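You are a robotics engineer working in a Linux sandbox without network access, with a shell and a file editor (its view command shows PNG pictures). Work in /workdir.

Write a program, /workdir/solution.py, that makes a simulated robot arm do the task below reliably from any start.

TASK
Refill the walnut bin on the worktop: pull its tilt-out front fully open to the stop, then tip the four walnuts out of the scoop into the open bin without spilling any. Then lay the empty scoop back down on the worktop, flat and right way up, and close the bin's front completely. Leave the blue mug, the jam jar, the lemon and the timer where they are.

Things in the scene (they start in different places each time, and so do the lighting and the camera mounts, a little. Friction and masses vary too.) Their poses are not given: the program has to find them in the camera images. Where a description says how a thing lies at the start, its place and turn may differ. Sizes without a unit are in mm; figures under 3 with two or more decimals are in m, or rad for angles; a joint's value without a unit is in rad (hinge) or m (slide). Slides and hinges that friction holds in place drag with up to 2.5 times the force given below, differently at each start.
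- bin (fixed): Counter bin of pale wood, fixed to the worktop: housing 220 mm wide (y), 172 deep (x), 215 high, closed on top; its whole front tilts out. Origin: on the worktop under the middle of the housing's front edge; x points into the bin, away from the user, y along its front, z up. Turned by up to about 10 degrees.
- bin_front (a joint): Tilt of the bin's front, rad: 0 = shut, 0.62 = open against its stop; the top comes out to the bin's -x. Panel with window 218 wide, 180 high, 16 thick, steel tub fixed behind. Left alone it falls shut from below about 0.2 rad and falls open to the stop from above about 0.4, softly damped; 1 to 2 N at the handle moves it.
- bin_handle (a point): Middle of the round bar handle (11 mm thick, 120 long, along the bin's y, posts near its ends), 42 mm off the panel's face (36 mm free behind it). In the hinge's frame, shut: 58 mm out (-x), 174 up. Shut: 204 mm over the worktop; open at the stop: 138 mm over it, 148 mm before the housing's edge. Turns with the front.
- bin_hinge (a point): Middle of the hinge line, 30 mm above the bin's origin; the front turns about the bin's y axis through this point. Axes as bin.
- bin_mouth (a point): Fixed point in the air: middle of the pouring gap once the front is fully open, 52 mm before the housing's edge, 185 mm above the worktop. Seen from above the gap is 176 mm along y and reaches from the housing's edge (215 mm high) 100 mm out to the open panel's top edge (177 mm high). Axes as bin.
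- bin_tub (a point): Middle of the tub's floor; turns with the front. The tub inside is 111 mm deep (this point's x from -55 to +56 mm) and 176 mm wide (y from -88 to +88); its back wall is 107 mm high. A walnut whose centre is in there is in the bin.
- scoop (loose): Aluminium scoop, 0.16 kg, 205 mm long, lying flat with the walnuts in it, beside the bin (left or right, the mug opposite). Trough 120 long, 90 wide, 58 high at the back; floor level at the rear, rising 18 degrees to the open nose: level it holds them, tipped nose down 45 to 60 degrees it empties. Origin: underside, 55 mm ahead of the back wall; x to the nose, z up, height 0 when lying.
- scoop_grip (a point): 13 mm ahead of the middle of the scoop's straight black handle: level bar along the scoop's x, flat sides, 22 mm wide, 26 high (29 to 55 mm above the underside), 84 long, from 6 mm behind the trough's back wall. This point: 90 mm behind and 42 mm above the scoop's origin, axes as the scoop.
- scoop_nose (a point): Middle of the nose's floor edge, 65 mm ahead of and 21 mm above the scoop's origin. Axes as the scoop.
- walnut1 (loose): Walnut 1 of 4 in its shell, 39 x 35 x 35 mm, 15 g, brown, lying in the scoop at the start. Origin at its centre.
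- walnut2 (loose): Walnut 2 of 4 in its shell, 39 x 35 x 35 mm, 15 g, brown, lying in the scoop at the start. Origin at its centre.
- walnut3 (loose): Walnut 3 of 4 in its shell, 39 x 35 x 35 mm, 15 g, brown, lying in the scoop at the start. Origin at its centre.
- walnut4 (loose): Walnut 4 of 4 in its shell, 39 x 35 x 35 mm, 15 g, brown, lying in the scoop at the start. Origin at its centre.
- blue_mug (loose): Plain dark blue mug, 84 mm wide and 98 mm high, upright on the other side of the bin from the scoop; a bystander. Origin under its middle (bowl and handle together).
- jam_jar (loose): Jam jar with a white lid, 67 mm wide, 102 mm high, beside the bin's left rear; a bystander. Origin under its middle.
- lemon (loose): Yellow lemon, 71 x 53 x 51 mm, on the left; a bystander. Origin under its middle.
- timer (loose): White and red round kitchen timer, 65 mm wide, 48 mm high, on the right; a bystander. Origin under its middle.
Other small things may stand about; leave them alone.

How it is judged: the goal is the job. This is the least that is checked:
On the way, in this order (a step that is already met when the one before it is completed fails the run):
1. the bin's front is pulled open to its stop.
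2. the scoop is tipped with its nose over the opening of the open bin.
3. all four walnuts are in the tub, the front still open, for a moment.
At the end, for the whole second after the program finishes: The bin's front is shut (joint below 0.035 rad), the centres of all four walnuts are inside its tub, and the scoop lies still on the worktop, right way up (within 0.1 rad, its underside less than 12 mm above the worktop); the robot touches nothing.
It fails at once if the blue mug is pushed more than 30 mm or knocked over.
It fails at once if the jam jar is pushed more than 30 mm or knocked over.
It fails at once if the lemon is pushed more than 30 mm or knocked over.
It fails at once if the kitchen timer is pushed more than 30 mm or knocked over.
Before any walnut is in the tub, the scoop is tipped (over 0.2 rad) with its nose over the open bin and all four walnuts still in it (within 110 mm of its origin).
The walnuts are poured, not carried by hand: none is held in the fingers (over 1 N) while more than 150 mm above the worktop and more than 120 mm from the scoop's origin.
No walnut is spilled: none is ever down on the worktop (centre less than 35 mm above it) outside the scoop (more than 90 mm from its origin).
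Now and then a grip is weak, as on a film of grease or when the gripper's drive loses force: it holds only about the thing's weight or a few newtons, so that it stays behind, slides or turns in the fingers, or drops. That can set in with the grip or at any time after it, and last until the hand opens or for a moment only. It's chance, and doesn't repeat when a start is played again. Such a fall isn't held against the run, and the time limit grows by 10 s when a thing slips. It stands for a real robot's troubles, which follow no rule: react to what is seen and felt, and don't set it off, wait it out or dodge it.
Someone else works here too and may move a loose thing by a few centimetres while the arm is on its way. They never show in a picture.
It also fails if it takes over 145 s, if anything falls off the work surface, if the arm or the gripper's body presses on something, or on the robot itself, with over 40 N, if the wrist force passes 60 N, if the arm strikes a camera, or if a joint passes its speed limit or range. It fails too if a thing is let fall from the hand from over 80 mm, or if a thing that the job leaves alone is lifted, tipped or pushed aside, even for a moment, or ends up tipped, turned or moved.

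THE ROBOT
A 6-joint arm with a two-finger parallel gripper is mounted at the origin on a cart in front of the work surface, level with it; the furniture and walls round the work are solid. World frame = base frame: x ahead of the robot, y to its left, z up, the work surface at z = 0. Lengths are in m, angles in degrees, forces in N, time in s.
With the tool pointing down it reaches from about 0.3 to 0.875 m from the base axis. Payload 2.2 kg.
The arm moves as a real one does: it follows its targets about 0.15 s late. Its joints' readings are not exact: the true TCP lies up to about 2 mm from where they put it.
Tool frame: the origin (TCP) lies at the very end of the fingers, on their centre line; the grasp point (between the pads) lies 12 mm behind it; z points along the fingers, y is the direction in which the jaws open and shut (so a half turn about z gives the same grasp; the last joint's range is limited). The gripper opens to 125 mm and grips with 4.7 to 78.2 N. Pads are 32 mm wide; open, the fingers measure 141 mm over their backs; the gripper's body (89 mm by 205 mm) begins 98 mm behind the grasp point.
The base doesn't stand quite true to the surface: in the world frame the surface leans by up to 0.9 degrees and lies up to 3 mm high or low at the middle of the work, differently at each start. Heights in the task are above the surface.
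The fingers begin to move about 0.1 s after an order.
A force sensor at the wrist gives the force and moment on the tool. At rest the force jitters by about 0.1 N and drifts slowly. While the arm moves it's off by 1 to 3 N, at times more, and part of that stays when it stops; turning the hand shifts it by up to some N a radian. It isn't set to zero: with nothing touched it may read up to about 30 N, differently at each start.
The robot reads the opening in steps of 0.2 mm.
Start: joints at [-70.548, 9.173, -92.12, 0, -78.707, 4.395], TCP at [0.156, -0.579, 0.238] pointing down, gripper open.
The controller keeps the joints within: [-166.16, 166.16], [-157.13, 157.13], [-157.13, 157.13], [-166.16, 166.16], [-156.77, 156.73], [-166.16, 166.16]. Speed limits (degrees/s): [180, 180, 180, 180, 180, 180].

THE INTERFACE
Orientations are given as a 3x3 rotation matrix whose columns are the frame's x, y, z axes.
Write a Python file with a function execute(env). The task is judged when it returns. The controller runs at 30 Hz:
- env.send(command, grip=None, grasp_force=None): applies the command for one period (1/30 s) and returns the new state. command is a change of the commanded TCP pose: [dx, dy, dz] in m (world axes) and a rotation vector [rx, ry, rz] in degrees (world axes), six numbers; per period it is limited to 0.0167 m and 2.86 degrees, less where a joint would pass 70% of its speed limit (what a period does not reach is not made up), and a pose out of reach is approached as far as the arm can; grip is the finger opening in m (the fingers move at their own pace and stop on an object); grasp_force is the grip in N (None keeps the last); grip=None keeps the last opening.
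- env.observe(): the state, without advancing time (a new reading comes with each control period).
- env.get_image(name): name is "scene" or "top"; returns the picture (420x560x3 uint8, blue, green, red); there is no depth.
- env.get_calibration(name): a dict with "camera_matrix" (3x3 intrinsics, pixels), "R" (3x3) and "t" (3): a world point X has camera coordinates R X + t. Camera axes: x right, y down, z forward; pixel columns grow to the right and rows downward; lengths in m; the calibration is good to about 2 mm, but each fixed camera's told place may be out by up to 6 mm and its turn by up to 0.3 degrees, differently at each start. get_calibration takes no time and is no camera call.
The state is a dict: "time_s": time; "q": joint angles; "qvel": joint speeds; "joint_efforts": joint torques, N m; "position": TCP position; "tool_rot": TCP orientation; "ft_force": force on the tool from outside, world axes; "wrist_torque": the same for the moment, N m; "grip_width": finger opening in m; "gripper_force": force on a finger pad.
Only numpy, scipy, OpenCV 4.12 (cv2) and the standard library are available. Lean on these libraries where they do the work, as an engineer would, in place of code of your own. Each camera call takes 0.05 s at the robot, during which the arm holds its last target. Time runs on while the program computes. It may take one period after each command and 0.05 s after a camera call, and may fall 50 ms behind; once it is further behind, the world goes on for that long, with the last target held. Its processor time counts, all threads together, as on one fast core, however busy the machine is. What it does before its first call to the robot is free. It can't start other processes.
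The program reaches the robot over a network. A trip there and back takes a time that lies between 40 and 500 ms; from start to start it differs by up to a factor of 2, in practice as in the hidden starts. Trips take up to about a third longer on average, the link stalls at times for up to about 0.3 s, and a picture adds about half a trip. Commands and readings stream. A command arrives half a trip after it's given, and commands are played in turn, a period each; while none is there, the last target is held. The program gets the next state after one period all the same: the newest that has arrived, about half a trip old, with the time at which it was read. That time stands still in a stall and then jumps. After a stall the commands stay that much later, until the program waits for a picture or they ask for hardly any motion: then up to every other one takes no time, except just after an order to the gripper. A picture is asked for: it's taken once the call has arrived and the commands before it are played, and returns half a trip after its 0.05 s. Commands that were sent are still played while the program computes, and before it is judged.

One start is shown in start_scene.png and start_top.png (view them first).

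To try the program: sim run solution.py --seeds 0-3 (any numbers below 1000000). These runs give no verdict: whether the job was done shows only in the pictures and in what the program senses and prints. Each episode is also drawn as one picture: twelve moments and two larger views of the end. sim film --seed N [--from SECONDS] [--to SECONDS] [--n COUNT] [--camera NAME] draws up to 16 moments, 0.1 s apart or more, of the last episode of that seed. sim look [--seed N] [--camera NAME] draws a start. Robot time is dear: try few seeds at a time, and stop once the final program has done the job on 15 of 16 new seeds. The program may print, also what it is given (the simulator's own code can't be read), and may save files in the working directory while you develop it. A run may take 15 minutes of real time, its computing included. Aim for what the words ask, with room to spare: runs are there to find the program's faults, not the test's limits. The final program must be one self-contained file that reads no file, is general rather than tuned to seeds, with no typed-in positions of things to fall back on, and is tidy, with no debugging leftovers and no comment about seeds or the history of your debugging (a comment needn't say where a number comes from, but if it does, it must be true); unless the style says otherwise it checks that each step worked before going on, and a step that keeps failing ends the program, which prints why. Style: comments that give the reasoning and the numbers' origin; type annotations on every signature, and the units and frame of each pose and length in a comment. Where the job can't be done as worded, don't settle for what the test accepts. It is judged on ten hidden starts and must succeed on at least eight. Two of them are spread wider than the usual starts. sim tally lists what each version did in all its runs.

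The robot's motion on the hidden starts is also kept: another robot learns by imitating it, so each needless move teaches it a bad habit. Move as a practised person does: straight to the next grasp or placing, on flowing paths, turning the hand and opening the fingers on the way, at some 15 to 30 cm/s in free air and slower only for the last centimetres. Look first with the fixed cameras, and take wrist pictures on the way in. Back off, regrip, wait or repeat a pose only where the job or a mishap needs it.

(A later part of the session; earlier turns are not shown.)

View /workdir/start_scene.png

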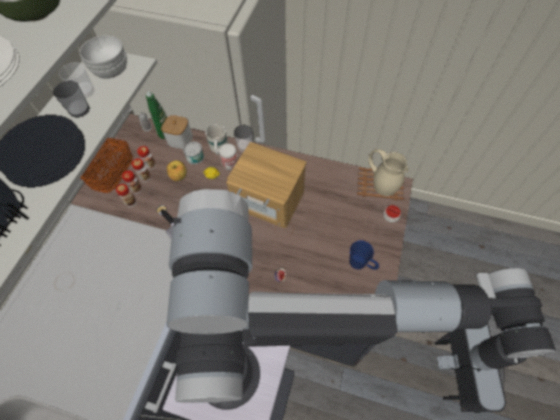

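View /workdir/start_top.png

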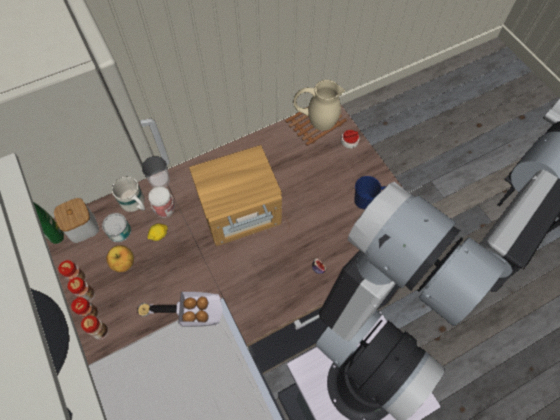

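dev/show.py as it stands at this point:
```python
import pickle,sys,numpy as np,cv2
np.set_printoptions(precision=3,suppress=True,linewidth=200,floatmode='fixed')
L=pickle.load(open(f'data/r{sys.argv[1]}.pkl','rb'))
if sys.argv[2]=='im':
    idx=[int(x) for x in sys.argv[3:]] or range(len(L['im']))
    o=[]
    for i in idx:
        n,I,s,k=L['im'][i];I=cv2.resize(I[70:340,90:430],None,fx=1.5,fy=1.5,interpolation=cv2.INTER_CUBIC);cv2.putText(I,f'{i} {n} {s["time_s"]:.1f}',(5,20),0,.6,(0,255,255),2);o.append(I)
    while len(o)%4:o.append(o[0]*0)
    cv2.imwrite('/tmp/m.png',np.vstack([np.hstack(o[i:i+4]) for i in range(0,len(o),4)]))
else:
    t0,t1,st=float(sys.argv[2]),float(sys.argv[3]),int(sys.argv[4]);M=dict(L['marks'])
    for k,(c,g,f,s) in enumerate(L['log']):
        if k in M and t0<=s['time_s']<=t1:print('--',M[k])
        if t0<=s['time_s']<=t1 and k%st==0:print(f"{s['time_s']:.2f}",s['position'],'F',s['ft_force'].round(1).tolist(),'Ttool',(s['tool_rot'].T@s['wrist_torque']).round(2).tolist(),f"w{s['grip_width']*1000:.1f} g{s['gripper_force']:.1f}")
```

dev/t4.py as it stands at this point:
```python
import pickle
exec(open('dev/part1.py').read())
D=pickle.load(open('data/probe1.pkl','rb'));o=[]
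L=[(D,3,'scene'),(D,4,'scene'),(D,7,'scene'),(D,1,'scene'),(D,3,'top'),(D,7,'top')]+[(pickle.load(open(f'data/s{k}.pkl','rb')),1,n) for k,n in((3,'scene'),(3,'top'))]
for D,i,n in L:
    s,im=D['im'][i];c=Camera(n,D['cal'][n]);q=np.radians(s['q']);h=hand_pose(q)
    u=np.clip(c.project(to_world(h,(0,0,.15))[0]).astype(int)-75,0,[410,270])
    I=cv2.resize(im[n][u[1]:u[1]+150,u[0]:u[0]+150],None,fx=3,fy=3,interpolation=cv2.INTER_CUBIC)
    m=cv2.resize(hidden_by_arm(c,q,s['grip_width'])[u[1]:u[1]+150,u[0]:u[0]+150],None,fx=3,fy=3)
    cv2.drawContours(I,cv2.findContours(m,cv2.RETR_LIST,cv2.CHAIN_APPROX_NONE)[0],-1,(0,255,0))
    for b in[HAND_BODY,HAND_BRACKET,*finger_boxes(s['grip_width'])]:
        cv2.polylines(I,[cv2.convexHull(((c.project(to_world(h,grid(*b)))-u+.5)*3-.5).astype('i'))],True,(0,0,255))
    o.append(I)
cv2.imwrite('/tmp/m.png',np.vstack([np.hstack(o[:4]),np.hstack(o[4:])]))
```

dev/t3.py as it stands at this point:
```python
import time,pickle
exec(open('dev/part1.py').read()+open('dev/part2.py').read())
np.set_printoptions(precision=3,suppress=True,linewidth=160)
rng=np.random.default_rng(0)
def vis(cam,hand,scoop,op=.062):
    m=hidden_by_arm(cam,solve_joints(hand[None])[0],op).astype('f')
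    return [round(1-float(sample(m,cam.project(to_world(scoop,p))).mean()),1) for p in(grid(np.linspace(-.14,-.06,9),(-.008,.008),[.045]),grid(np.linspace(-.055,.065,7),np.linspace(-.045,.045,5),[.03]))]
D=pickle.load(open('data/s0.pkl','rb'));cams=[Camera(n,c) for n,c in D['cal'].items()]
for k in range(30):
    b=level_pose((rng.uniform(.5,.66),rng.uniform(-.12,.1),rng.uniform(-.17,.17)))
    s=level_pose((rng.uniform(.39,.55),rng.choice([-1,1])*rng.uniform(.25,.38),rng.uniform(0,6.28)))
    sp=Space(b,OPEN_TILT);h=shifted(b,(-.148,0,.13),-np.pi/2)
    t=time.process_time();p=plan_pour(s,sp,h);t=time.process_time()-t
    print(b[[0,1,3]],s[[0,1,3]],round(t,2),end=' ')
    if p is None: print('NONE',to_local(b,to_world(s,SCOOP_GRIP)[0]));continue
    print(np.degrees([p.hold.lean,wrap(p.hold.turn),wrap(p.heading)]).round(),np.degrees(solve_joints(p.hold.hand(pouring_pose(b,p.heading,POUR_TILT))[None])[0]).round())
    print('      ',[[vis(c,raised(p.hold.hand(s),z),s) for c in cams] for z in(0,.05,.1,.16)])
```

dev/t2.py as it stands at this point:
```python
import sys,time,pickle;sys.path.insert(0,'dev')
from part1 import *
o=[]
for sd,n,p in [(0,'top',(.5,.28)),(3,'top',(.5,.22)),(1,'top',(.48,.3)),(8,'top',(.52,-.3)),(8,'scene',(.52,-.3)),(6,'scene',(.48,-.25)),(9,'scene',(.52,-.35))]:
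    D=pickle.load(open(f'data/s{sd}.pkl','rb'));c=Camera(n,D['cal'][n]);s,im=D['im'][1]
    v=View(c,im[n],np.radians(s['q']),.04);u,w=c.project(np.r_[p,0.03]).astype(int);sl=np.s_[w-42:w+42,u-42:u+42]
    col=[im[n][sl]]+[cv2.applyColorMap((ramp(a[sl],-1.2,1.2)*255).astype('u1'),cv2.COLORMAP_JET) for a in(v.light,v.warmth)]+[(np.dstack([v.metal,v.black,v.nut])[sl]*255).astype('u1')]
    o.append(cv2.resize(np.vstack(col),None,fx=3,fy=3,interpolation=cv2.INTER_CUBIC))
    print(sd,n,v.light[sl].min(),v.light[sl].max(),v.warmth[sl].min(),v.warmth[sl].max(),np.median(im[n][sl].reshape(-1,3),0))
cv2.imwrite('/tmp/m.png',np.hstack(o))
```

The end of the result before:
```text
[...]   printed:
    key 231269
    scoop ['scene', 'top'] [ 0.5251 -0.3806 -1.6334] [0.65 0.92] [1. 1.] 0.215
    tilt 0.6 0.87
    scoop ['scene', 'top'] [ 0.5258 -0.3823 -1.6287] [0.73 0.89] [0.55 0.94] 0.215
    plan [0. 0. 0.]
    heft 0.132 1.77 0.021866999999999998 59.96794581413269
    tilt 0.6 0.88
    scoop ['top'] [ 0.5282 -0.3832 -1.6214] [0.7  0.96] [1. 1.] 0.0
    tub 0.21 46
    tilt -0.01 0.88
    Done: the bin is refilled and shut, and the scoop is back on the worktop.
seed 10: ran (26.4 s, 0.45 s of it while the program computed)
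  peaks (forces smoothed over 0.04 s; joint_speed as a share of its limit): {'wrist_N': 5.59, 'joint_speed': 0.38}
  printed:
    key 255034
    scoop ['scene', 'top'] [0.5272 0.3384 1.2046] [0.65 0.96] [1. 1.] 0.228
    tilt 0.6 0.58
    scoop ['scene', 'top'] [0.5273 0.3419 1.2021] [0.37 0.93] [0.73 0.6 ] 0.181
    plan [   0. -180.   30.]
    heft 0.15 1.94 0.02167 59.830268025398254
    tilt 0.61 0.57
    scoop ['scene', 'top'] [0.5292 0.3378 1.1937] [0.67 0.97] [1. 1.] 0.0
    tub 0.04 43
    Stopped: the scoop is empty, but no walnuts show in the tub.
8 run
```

```bash
cd /workdir; python3 dev/show.py 215265 4.6 9 2; cat > dev/t6.py <<'E'
import pickle,sys
exec(open('dev/part1.py').read()+open('dev/part2.py').read())
o=[]
for key in sys.argv[1:]:
    L=pickle.load(open(f'data/r{key}.pkl','rb'));C={n:Camera(n,c) for n,c in L['cal'].items()}
    V=[View(C[n],I,np.radians(s['q']),s['grip_width']) for n,I,s,k in L['im']];b=find_bin(V[:2])
    k0=[k for k,m in L['marks'] if m=='laid'][0];ks=[k for n,I,s,k in L['im'] if k>=k0]
    for v,(n,I,s,k) in zip(V,L['im']):
        if k!=ks[0]:continue
        u=v.camera.project(to_world(b,(-.05,0,.12))[0]).astype(int)-55
        J=cv2.resize(I[u[1]:u[1]+110,u[0]:u[0]+110],None,fx=4,fy=4,interpolation=cv2.INTER_CUBIC)
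        P=v.camera.project(tub_bottom(b))
        for p,w in zip(P,sample(v.clear_of_arm,P)):cv2.circle(J,((p-u+.5)*4).astype(int),1,(0,255,0) if w>.5 else (0,0,255))
        cv2.putText(J,key+n,(5,20),0,.6,(0,255,255),2);o.append(J)
while len(o)%4:o.append(o[0]*0)
cv2.imwrite('/tmp/m.png',np.vstack([np.hstack(o[i:i+4]) for i in range(0,len(o),4)]))
E
python3 dev/t6.py 257669 256210 264563 231269 255034
```

View /tmp/m.png

```text
4.63 [0.481 0.035 0.209] F [-3.4, 9.3, 1.0] Ttool [-0.14, -0.33, 0.18] w40.0 g0.0
4.70 [0.481 0.035 0.203] F [-3.4, 9.0, 1.2] Ttool [-0.15, -0.3, 0.17] w40.0 g0.0
4.77 [0.481 0.035 0.198] F [-2.7, 8.6, 0.7] Ttool [-0.15, -0.32, 0.17] w40.0 g0.0
4.83 [0.481 0.035 0.194] F [-2.6, 9.3, 0.1] Ttool [-0.14, -0.32, 0.19] w40.0 g0.0
4.90 [0.482 0.035 0.192] F [-2.9, 9.7, -0.1] Ttool [-0.14, -0.34, 0.19] w40.0 g0.0
4.97 [0.482 0.035 0.190] F [-2.9, 9.2, 0.5] Ttool [-0.14, -0.33, 0.17] w40.0 g0.0
5.03 [0.482 0.035 0.190] F [-3.1, 9.1, 0.7] Ttool [-0.15, -0.33, 0.18] w40.0 g0.0
5.10 [0.482 0.035 0.190] F [-3.0, 9.1, 0.7] Ttool [-0.14, -0.32, 0.19] w39.6 g0.0
5.17 [0.482 0.035 0.189] F [-3.2, 9.2, 0.6] Ttool [-0.14, -0.33, 0.17] w28.8 g0.0
5.23 [0.479 0.035 0.189] F [-14.1, 11.2, 7.6] Ttool [-2.71, -0.67, 0.24] w12.8 g4.9
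5.30 [0.478 0.035 0.189] F [-13.2, 11.2, 10.0] Ttool [-2.06, -0.62, 0.28] w11.0 g6.2
5.37 [0.478 0.035 0.189] F [-11.2, 10.1, 5.2] Ttool [-2.16, -0.41, 0.28] w11.0 g6.0
5.43 [0.478 0.035 0.189] F [-11.3, 10.9, 9.0] Ttool [-2.21, -0.64, 0.3] w11.0 g6.0
5.50 [0.478 0.035 0.189] F [-9.5, 10.7, 10.2] Ttool [-1.87, -0.61, 0.29] w11.0 g6.0
5.57 [0.478 0.035 0.189] F [-6.2, 9.6, 11.0] Ttool [-1.02, -0.44, 0.3] w11.0 g6.0
5.63 [0.478 0.035 0.189] F [-2.7, 9.9, 10.4] Ttool [-0.35, -0.37, 0.3] w10.8 g6.0
5.70 [0.474 0.036 0.187] F [-4.5, 10.2, 10.4] Ttool [-0.48, -0.42, 0.31] w10.8 g6.0
5.77 [0.467 0.036 0.184] F [-6.2, 10.1, 11.0] Ttool [-0.67, -0.54, 0.31] w10.8 g6.0
5.83 [0.460 0.036 0.181] F [-5.9, 10.2, 9.3] Ttool [-0.75, -0.59, 0.31] w11.0 g6.0
5.90 [0.453 0.036 0.178] F [-5.5, 10.9, 9.0] Ttool [-0.81, -0.64, 0.31] w11.0 g6.0
5.97 [0.446 0.037 0.174] F [-5.9, 11.4, 8.9] Ttool [-0.88, -0.72, 0.3] w10.8 g6.0
6.03 [0.439 0.037 0.169] F [-6.3, 11.0, 8.1] Ttool [-0.95, -0.79, 0.31] w10.8 g6.0
6.10 [0.432 0.037 0.165] F [-7.7, 11.1, 8.4] Ttool [-1.02, -0.86, 0.29] w10.8 g6.0
6.17 [0.426 0.038 0.160] F [-7.0, 11.7, 6.8] Ttool [-1.07, -0.92, 0.29] w10.8 g6.0
6.23 [0.419 0.038 0.155] F [-7.6, 12.5, 8.0] Ttool [-1.14, -0.96, 0.29] w10.8 g5.9
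6.30 [0.413 0.038 0.149] F [-7.3, 11.9, 6.4] Ttool [-1.16, -0.98, 0.29] w10.6 g5.8
6.37 [0.407 0.038 0.143] F [-7.5, 12.2, 5.8] Ttool [-1.19, -1.02, 0.28] w10.6 g5.7
6.43 [0.402 0.039 0.138] F [-7.3, 13.3, 4.6] Ttool [-1.13, -1.04, 0.27] w10.6 g5.6
6.50 [0.397 0.039 0.133] F [-7.1, 12.7, 3.2] Ttool [-1.02, -1.07, 0.26] w10.4 g5.6
6.57 [0.394 0.039 0.129] F [-6.6, 11.7, 2.6] Ttool [-0.89, -1.09, 0.28] w10.4 g5.5
6.63 [0.392 0.039 0.126] F [-6.8, 11.9, 2.2] Ttool [-0.97, -1.12, 0.29] w10.4 g5.5
6.70 [0.391 0.039 0.124] F [-6.9, 13.0, 2.4] Ttool [-1.03, -1.17, 0.29] w10.2 g5.4
6.77 [0.390 0.039 0.124] F [-6.7, 13.0, 2.8] Ttool [-1.07, -1.19, 0.28] w10.2 g5.4
6.83 [0.391 0.038 0.123] F [-1.0, 8.2, 0.5] Ttool [0.05, -0.19, 0.16] w14.8 g0.0
6.90 [0.392 0.038 0.124] F [-2.7, 9.6, 0.9] Ttool [-0.1, -0.41, 0.19] w24.4 g0.0
6.97 [0.392 0.038 0.123] F [-2.7, 8.7, 0.9] Ttool [-0.12, -0.28, 0.19] w27.2 g0.0
7.03 [0.392 0.038 0.123] F [-3.3, 9.6, 0.5] Ttool [-0.15, -0.36, 0.18] w27.8 g0.0
7.10 [0.392 0.038 0.124] F [-2.6, 9.3, 0.6] Ttool [-0.05, -0.31, 0.18] w28.0 g0.0
7.17 [0.389 0.038 0.125] F [-3.2, 9.0, -0.5] Ttool [-0.16, -0.34, 0.18] w28.0 g0.0
7.23 [0.388 0.037 0.130] F [-3.9, 9.0, -1.9] Ttool [-0.19, -0.3, 0.19] w28.0 g0.0
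7.30 [0.389 0.038 0.140] F [-2.9, 9.5, 1.2] Ttool [-0.14, -0.33, 0.19] w28.0 g0.0
7.37 [0.390 0.038 0.154] F [-3.0, 9.4, 1.0] Ttool [-0.11, -0.33, 0.17] w28.0 g0.0
7.43 [0.390 0.038 0.170] F [-2.3, 9.8, 1.1] Ttool [-0.16, -0.32, 0.19] w32.5 g0.0
7.50 [0.391 0.038 0.187] F [-2.8, 8.3, -0.4] Ttool [-0.14, -0.34, 0.2] w47.1 g0.0
7.57 [0.392 0.038 0.203] F [-3.9, 8.5, 1.2] Ttool [-0.16, -0.4, 0.19] w58.3 g0.0
7.63 [0.393 0.036 0.217] F [-2.7, 10.3, 1.0] Ttool [-0.15, -0.45, 0.19] w61.1 g0.0
7.70 [0.394 0.030 0.226] F [-2.7, 11.0, 3.6] Ttool [-0.14, -0.46, 0.21] w61.9 g0.0
7.77 [0.395 0.021 0.229] F [-3.2, 10.3, 3.6] Ttool [-0.12, -0.46, 0.23] w61.9 g0.0
7.83 [0.395 0.009 0.228] F [-4.3, 10.0, 1.6] Ttool [-0.22, -0.48, 0.22] w62.1 g0.0
7.90 [ 0.397 -0.005  0.224] F [-3.6, 10.1, 3.0] Ttool [-0.07, -0.44, 0.25] w62.1 g0.0
7.97 [ 0.398 -0.021  0.217] F [-4.2, 8.2, 1.0] Ttool [-0.09, -0.44, 0.28] w62.1 g0.0
8.03 [ 0.399 -0.036  0.209] F [-4.3, 8.9, -0.4] Ttool [-0.07, -0.48, 0.29] w62.1 g0.0
8.10 [ 0.401 -0.052  0.201] F [-5.6, 8.2, -0.3] Ttool [-0.04, -0.49, 0.31] w62.1 g0.0
8.17 [ 0.402 -0.068  0.193] F [-4.2, 10.5, 1.3] Ttool [-0.02, -0.51, 0.32] w62.1 g0.0
```

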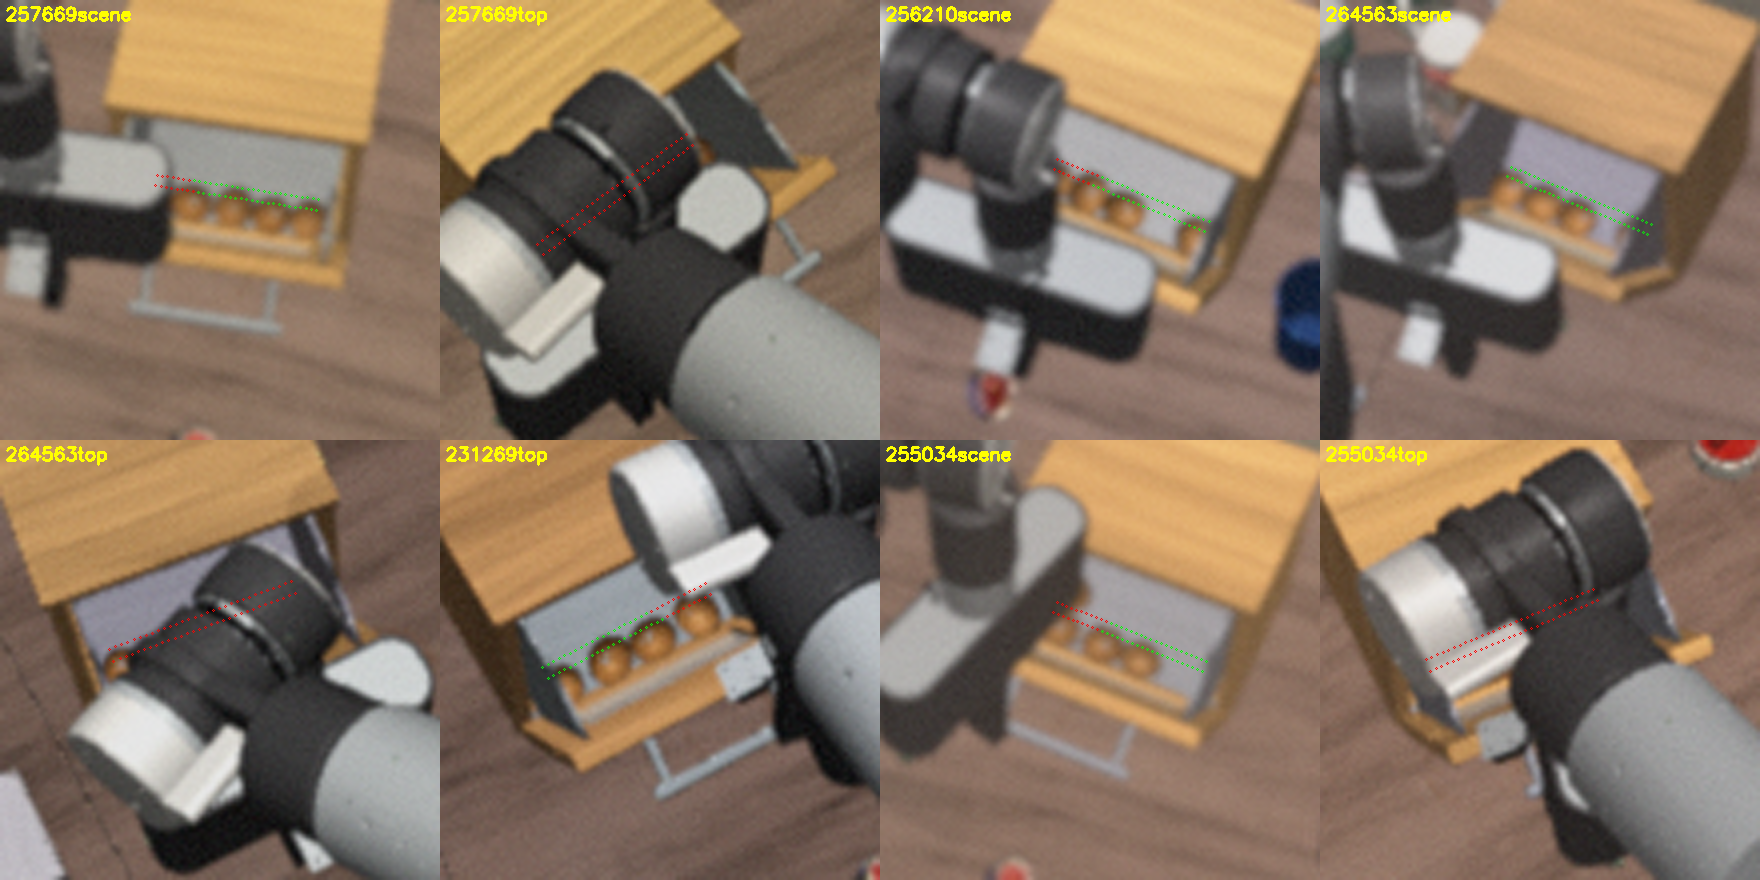

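```bash
cd /workdir; cat > dev/t7.py <<'E'
import pickle,sys,time
exec(open('dev/part1.py').read()+open('dev/part2.py').read())
np.set_printoptions(precision=3,suppress=True,linewidth=200)
o=[]
for key in sys.argv[1:]:
    L=pickle.load(open(f'data/r{key}.pkl','rb'));C={n:Camera(n,c) for n,c in L['cal'].items()}
    V=[View(C[n],I,np.radians(s['q']),s['grip_width']) for n,I,s,k in L['im'][:2]];b=find_bin(V[:2])
    for v in V:v.hide_bin(b,0)
    s=find_scoop(V).pose
    P=grid(np.arange(.75,.25,-.002),np.arange(.55,-.05,-.002),[0]).reshape(-1,300,3)
    m=is_bare(V,P,s);I=sample(L['im'][1][1].astype('f'),C['top'].project(P)).astype('u1');I[~m,2]=255
    t=time.process_time();r=plan_clearing(s,b,V,hand_pose(START_JOINTS));print(r,time.process_time()-t,holds_for(s,Space(b,0)))
    o.append(cv2.resize(I,None,fx=2,fy=2))
cv2.imwrite('/tmp/m.png',np.hstack(o))
E
python3 dev/t7.py 245832 259783
```

View /tmp/m.png

```text
scoop ['scene', 'top'] [0.511 0.243 1.055] [0.74 0.93] [1. 1.] 0.251
Traceback (most recent call last):
  File "/workdir/dev/t7.py", line 10, in <module>
    P=grid(np.arange(.75,.25,-.002),np.arange(.55,-.05,-.002),[0]).reshape(-1,300,3)
ValueError: cannot reshape array of size 225750 into shape (300,3)
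```

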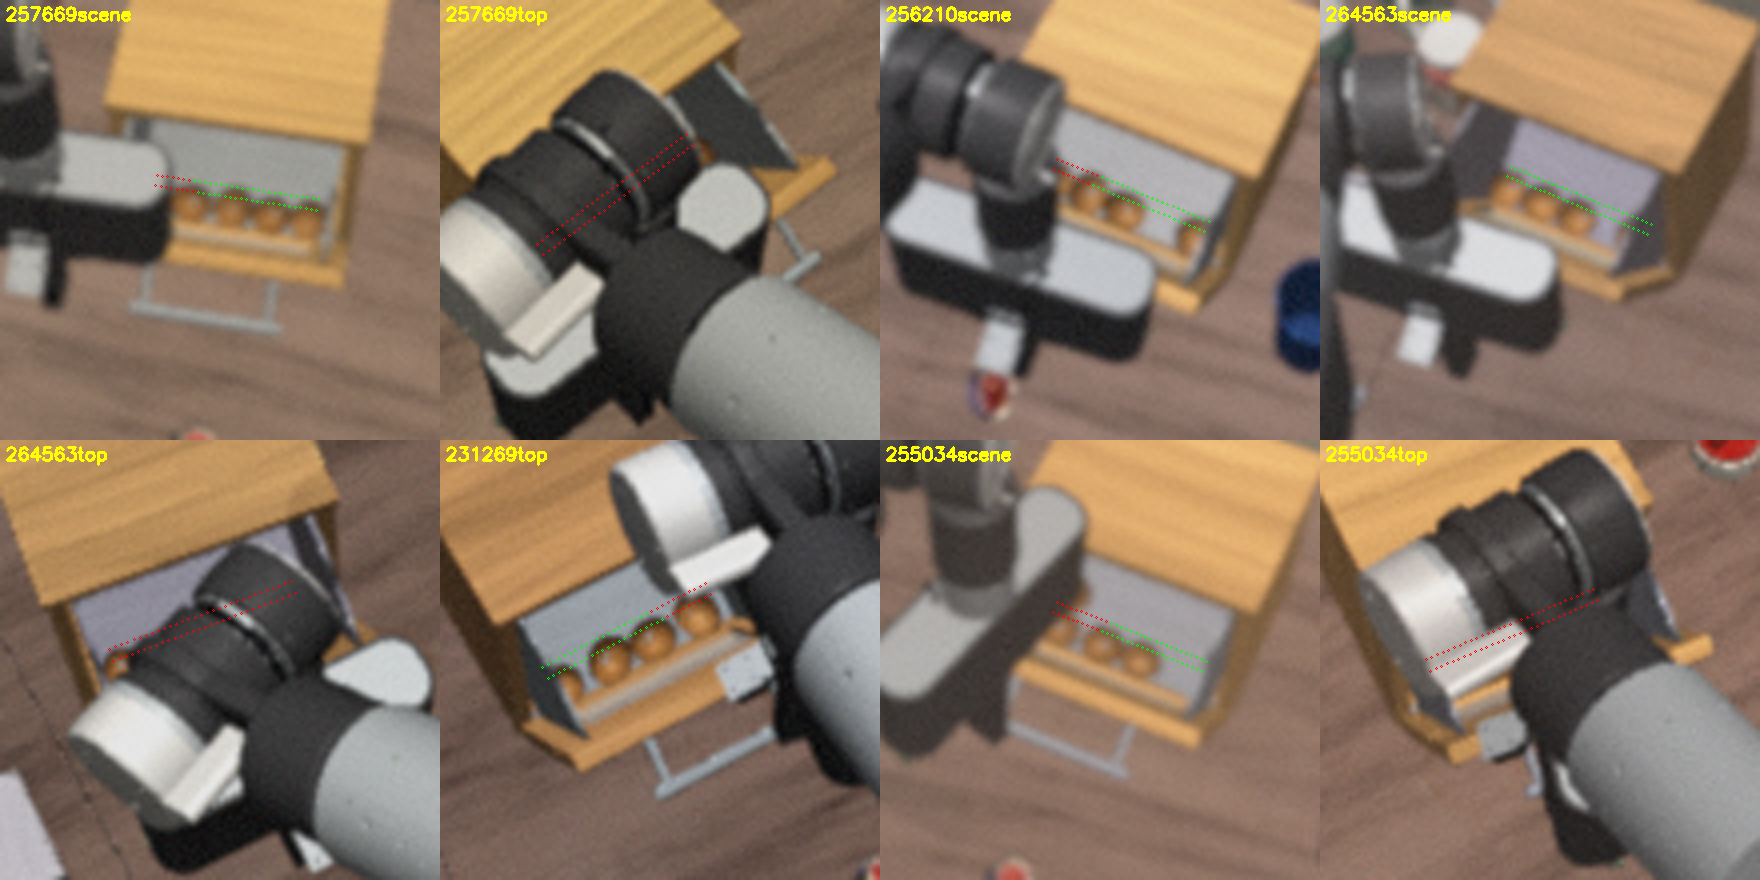

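```bash
cd /workdir; sed -i 's/reshape(-1,300,3)/reshape(250,-1,3)/' dev/t7.py; python3 dev/t7.py 245832 259783
```

View /tmp/m.png

```text
scoop ['scene', 'top'] [0.511 0.243 1.055] [0.74 0.93] [1. 1.] 0.251
None 0.030084173000000103 []
scoop ['scene', 'top'] [0.543 0.319 0.431] [0.76 0.96] [1. 1.] 0.269
None 0.0277067339999999 [Hold(lean=np.float64(0.0), turn=0.0), Hold(lean=np.float64(0.17453292519943295), turn=0.0), Hold(lean=np.float64(0.3490658503988659), turn=0.0), Hold(lean=np.float64(-0.17453292519943295), turn=0.0)]
```

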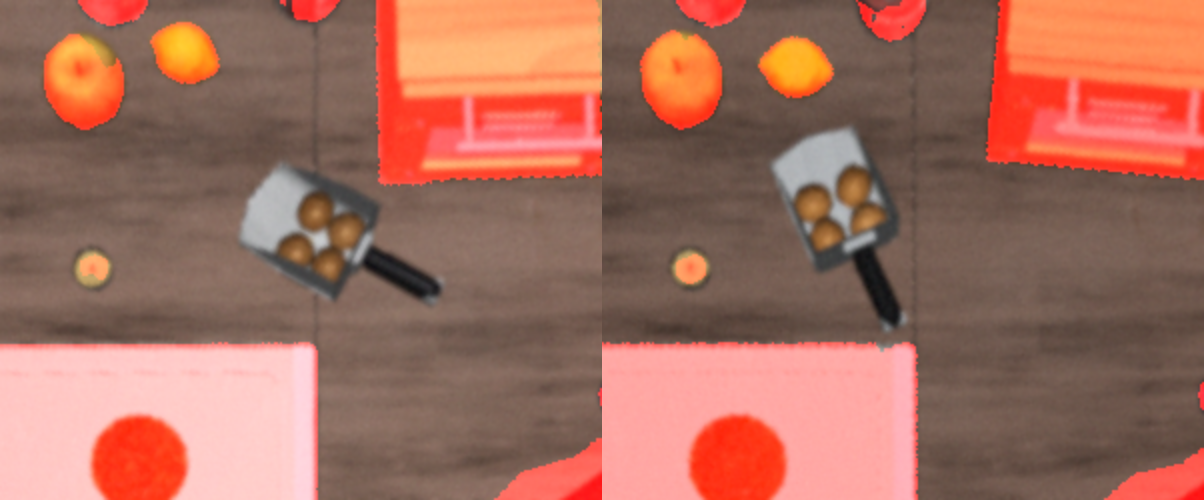

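```bash
cd /workdir; mkdir -p data/look; time for s in $(seq 100 189); do for c in top scene; do f=$(sim look --seed $s --camera $c | cut -d' ' -f2); mv $f data/look/${s}_$c.png; done; done
cat > dev/t8.py <<'E'
import pickle,sys,time,io,contextlib
exec(open('dev/part1.py').read()+open('dev/part2.py').read())
np.set_printoptions(precision=3,suppress=True,linewidth=200)
cal=pickle.load(open('data/s0.pkl','rb'))['cal'];out=[]
for sd in range(100,190):
    V=[View(Camera(n,cal[n]),cv2.imread(f'data/look/{sd}_{n}.png'),START_JOINTS,.125) for n in('top','scene')]
    r=[find_bin_in(v) for v in V];b=r[0][0];V[1].camera.place[:2]+=b[:2]-r[1][0][:2]
    for v in V:v.hide_bin(b,0)
    with contextlib.redirect_stdout(io.StringIO()): s=find_scoop(V[:1]) or find_scoop(V[1:])
    if s is None: print(sd,b[[0,1,3]],round(r[0][1],2),round(r[1][1],2),'unseen');continue
    p=plan_pour(s.pose,Space(b,OPEN_TILT),hand_pose(START_JOINTS));out.append((sd,b,s.pose))
    if not p or not s.loaded: print(sd,b[[0,1,3]],s.pose[[0,1,3]],s.loaded,'NONE',to_local(b,to_world(s.pose,SCOOP_GRIP)[0])[:2],len(holds_for(s.pose,Space(b,0))),len(holds_for(s.pose,Space(b,OPEN_TILT))),plan_pour(s.pose,Space(b,OPEN_TILT,.004),hand_pose(START_JOINTS)) is not None)
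pickle.dump(out,open('data/layouts.pkl','wb'));print(len(out))
B=np.array([o[1] for o in out]);S=np.array([o[2] for o in out]);print(B.min(0),B.max(0),S.min(0),S.max(0))
I=np.full((800,1200,3),255,'u1')
for sd,b,s in out:
    P=to_local(b,to_world(s,[(-.145,0,0),(-.09,0,0),(.065,0,0)]));P=np.c_[600-P[:,1]*1000,300-P[:,0]*1000].astype(int)
    cv2.line(I,P[0],P[2],(0,0,0));cv2.circle(I,P[1],3,(0,0,255),-1)
cv2.rectangle(I,(490,128),(710,418),(255,0,0));cv2.line(I,(490,300),(710,300),(255,0,0));cv2.imwrite('/tmp/m.png',I[100:700])
E
OMP_NUM_THREADS=1 OPENBLAS_NUM_THREADS=1 python3 dev/t8.py
```

View /tmp/m.png

```text
100 [ 0.593  0.09  -0.103] 0.47 0.44 unseen
103 [ 0.63  -0.079  0.103] [ 0.468 -0.203 -2.556] True NONE [-0.095 -0.065] 1 0 False
104 [ 0.647  0.072 -0.151] [ 0.277 -0.482 -1.41 ] False NONE [-0.31  -0.518] 8 8 True
110 [ 0.617  0.056 -0.048] 0.61 0.42 unseen
111 [ 0.543 -0.076  0.045] [ 0.222 -0.432 -1.385] False NONE [-0.349 -0.252] 6 6 True
112 [ 0.599  0.043 -0.179] [ 0.139 -0.431 -1.711] False NONE [-0.372 -0.458] 6 6 True
114 [ 0.66  -0.063  0.052] 0.84 0.59 unseen
119 [ 0.669 -0.029 -0.074] [ 0.313 -0.451 -1.434] False NONE [-0.343 -0.359] 8 8 True
120 [ 0.657 -0.045  0.108] [ 0.537 -0.204 -1.978] True NONE [-0.092 -0.067] 0 0 False
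122 [ 0.674 -0.052 -0.039] [ 0.294 -0.466 -1.277] False NONE [-0.393 -0.343] 7 7 True
124 [ 0.634 -0.08   0.039] 0.78 0.56 unseen
127 [ 0.687 -0.016  0.127] [ 0.184 -0.404 -1.571] False NONE [-0.537 -0.232] 6 6 True
130 [ 0.595 -0.031  0.046] [ 0.128 -0.184  2.375] False NONE [-0.412 -0.196] 3 3 True
131 [ 0.64   0.038 -0.144] [ 0.292 -0.467 -1.292] False NONE [-0.309 -0.468] 7 7 True
132 [0.608 0.144 0.139] [0.683 0.35  0.18 ] True NONE [0.013 0.19 ] 0 0 False
134 [0.624 0.077 0.061] 0.77 0.59 unseen
135 [ 0.67  -0.012  0.147] [ 0.508 -0.243 -2.805] True NONE [-0.106 -0.188] 6 0 False
142 [0.638 0.031 0.142] 0.61 0.39 unseen
145 [ 0.578 -0.096 -0.095] [ 0.595  0.369 -1.348] True NONE [-0.055  0.551] 0 0 True
148 [ 0.651  0.008 -0.001] 0.67 0.37 unseen
149 [0.636 0.109 0.036] [0.553 0.335 0.51 ] True NONE [-0.156  0.188] 4 0 False
151 [ 0.648 -0.025  0.047] [ 0.332 -0.497 -1.725] False NONE [-0.321 -0.368] 8 8 True
154 [ 0.58   0.1   -0.096] [0.553 0.322 0.468] True NONE [-0.125  0.17 ] 3 0 False
162 [ 0.52  -0.015  0.077] [ 0.285 -0.48  -1.261] False NONE [-0.29  -0.358] 7 7 True
164 [ 0.637  0.006 -0.13 ] [0.494 0.238 3.03 ] True NONE [-0.082  0.214] 4 0 False
166 [ 0.652  0.013 -0.054] [ 0.552 -0.206 -0.916] True NONE [-0.147 -0.156] 8 0 False
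167 [ 0.521 -0.007 -0.156] [0.492 0.252 2.293] True NONE [0.001 0.193] 2 0 True
169 [0.608 0.11  0.041] [0.597 0.372 2.518] True NONE [0.071 0.207] 0 0 True
170 [0.645 0.002 0.153] [ 0.488 -0.206 -1.224] True NONE [-0.205 -0.093] 8 0 False
174 [ 0.608  0.009 -0.022] [ 0.254 -0.447 -1.394] False NONE [-0.361 -0.375] 8 8 True
175 [ 0.567  0.001 -0.14 ] [ 0.256 -0.485 -1.492] False NONE [-0.26  -0.436] 8 8 True
180 [ 0.619  0.004 -0.135] [0.555 0.27  1.691] True NONE [-0.077  0.168] 6 2 True
181 [0.564 0.127 0.027] [ 0.249 -0.398 -1.209] False NONE [-0.358 -0.432] 5 5 True
183 [ 0.621  0.137 -0.186] [ 0.369  0.404 -2.138] True NONE [-0.263  0.3  ] 0 0 False
187 [ 0.62   0.065 -0.078] [ 0.27  -0.46  -1.407] False NONE [-0.329 -0.464] 8 8 True
188 [0.622 0.052 0.045] [ 0.146 -0.398 -1.812] False NONE [-0.47  -0.342] 6 6 True
83
[ 0.52  -0.097  0.    -0.186  0.   ] [0.699 0.156 0.    0.215 0.   ] [ 0.128 -0.497  0.    -3.236  0.   ] [0.683 0.404 0.    3.03  0.   ]

real	10m13.839s
user	0m8.148s
sys	0m2.616s
```

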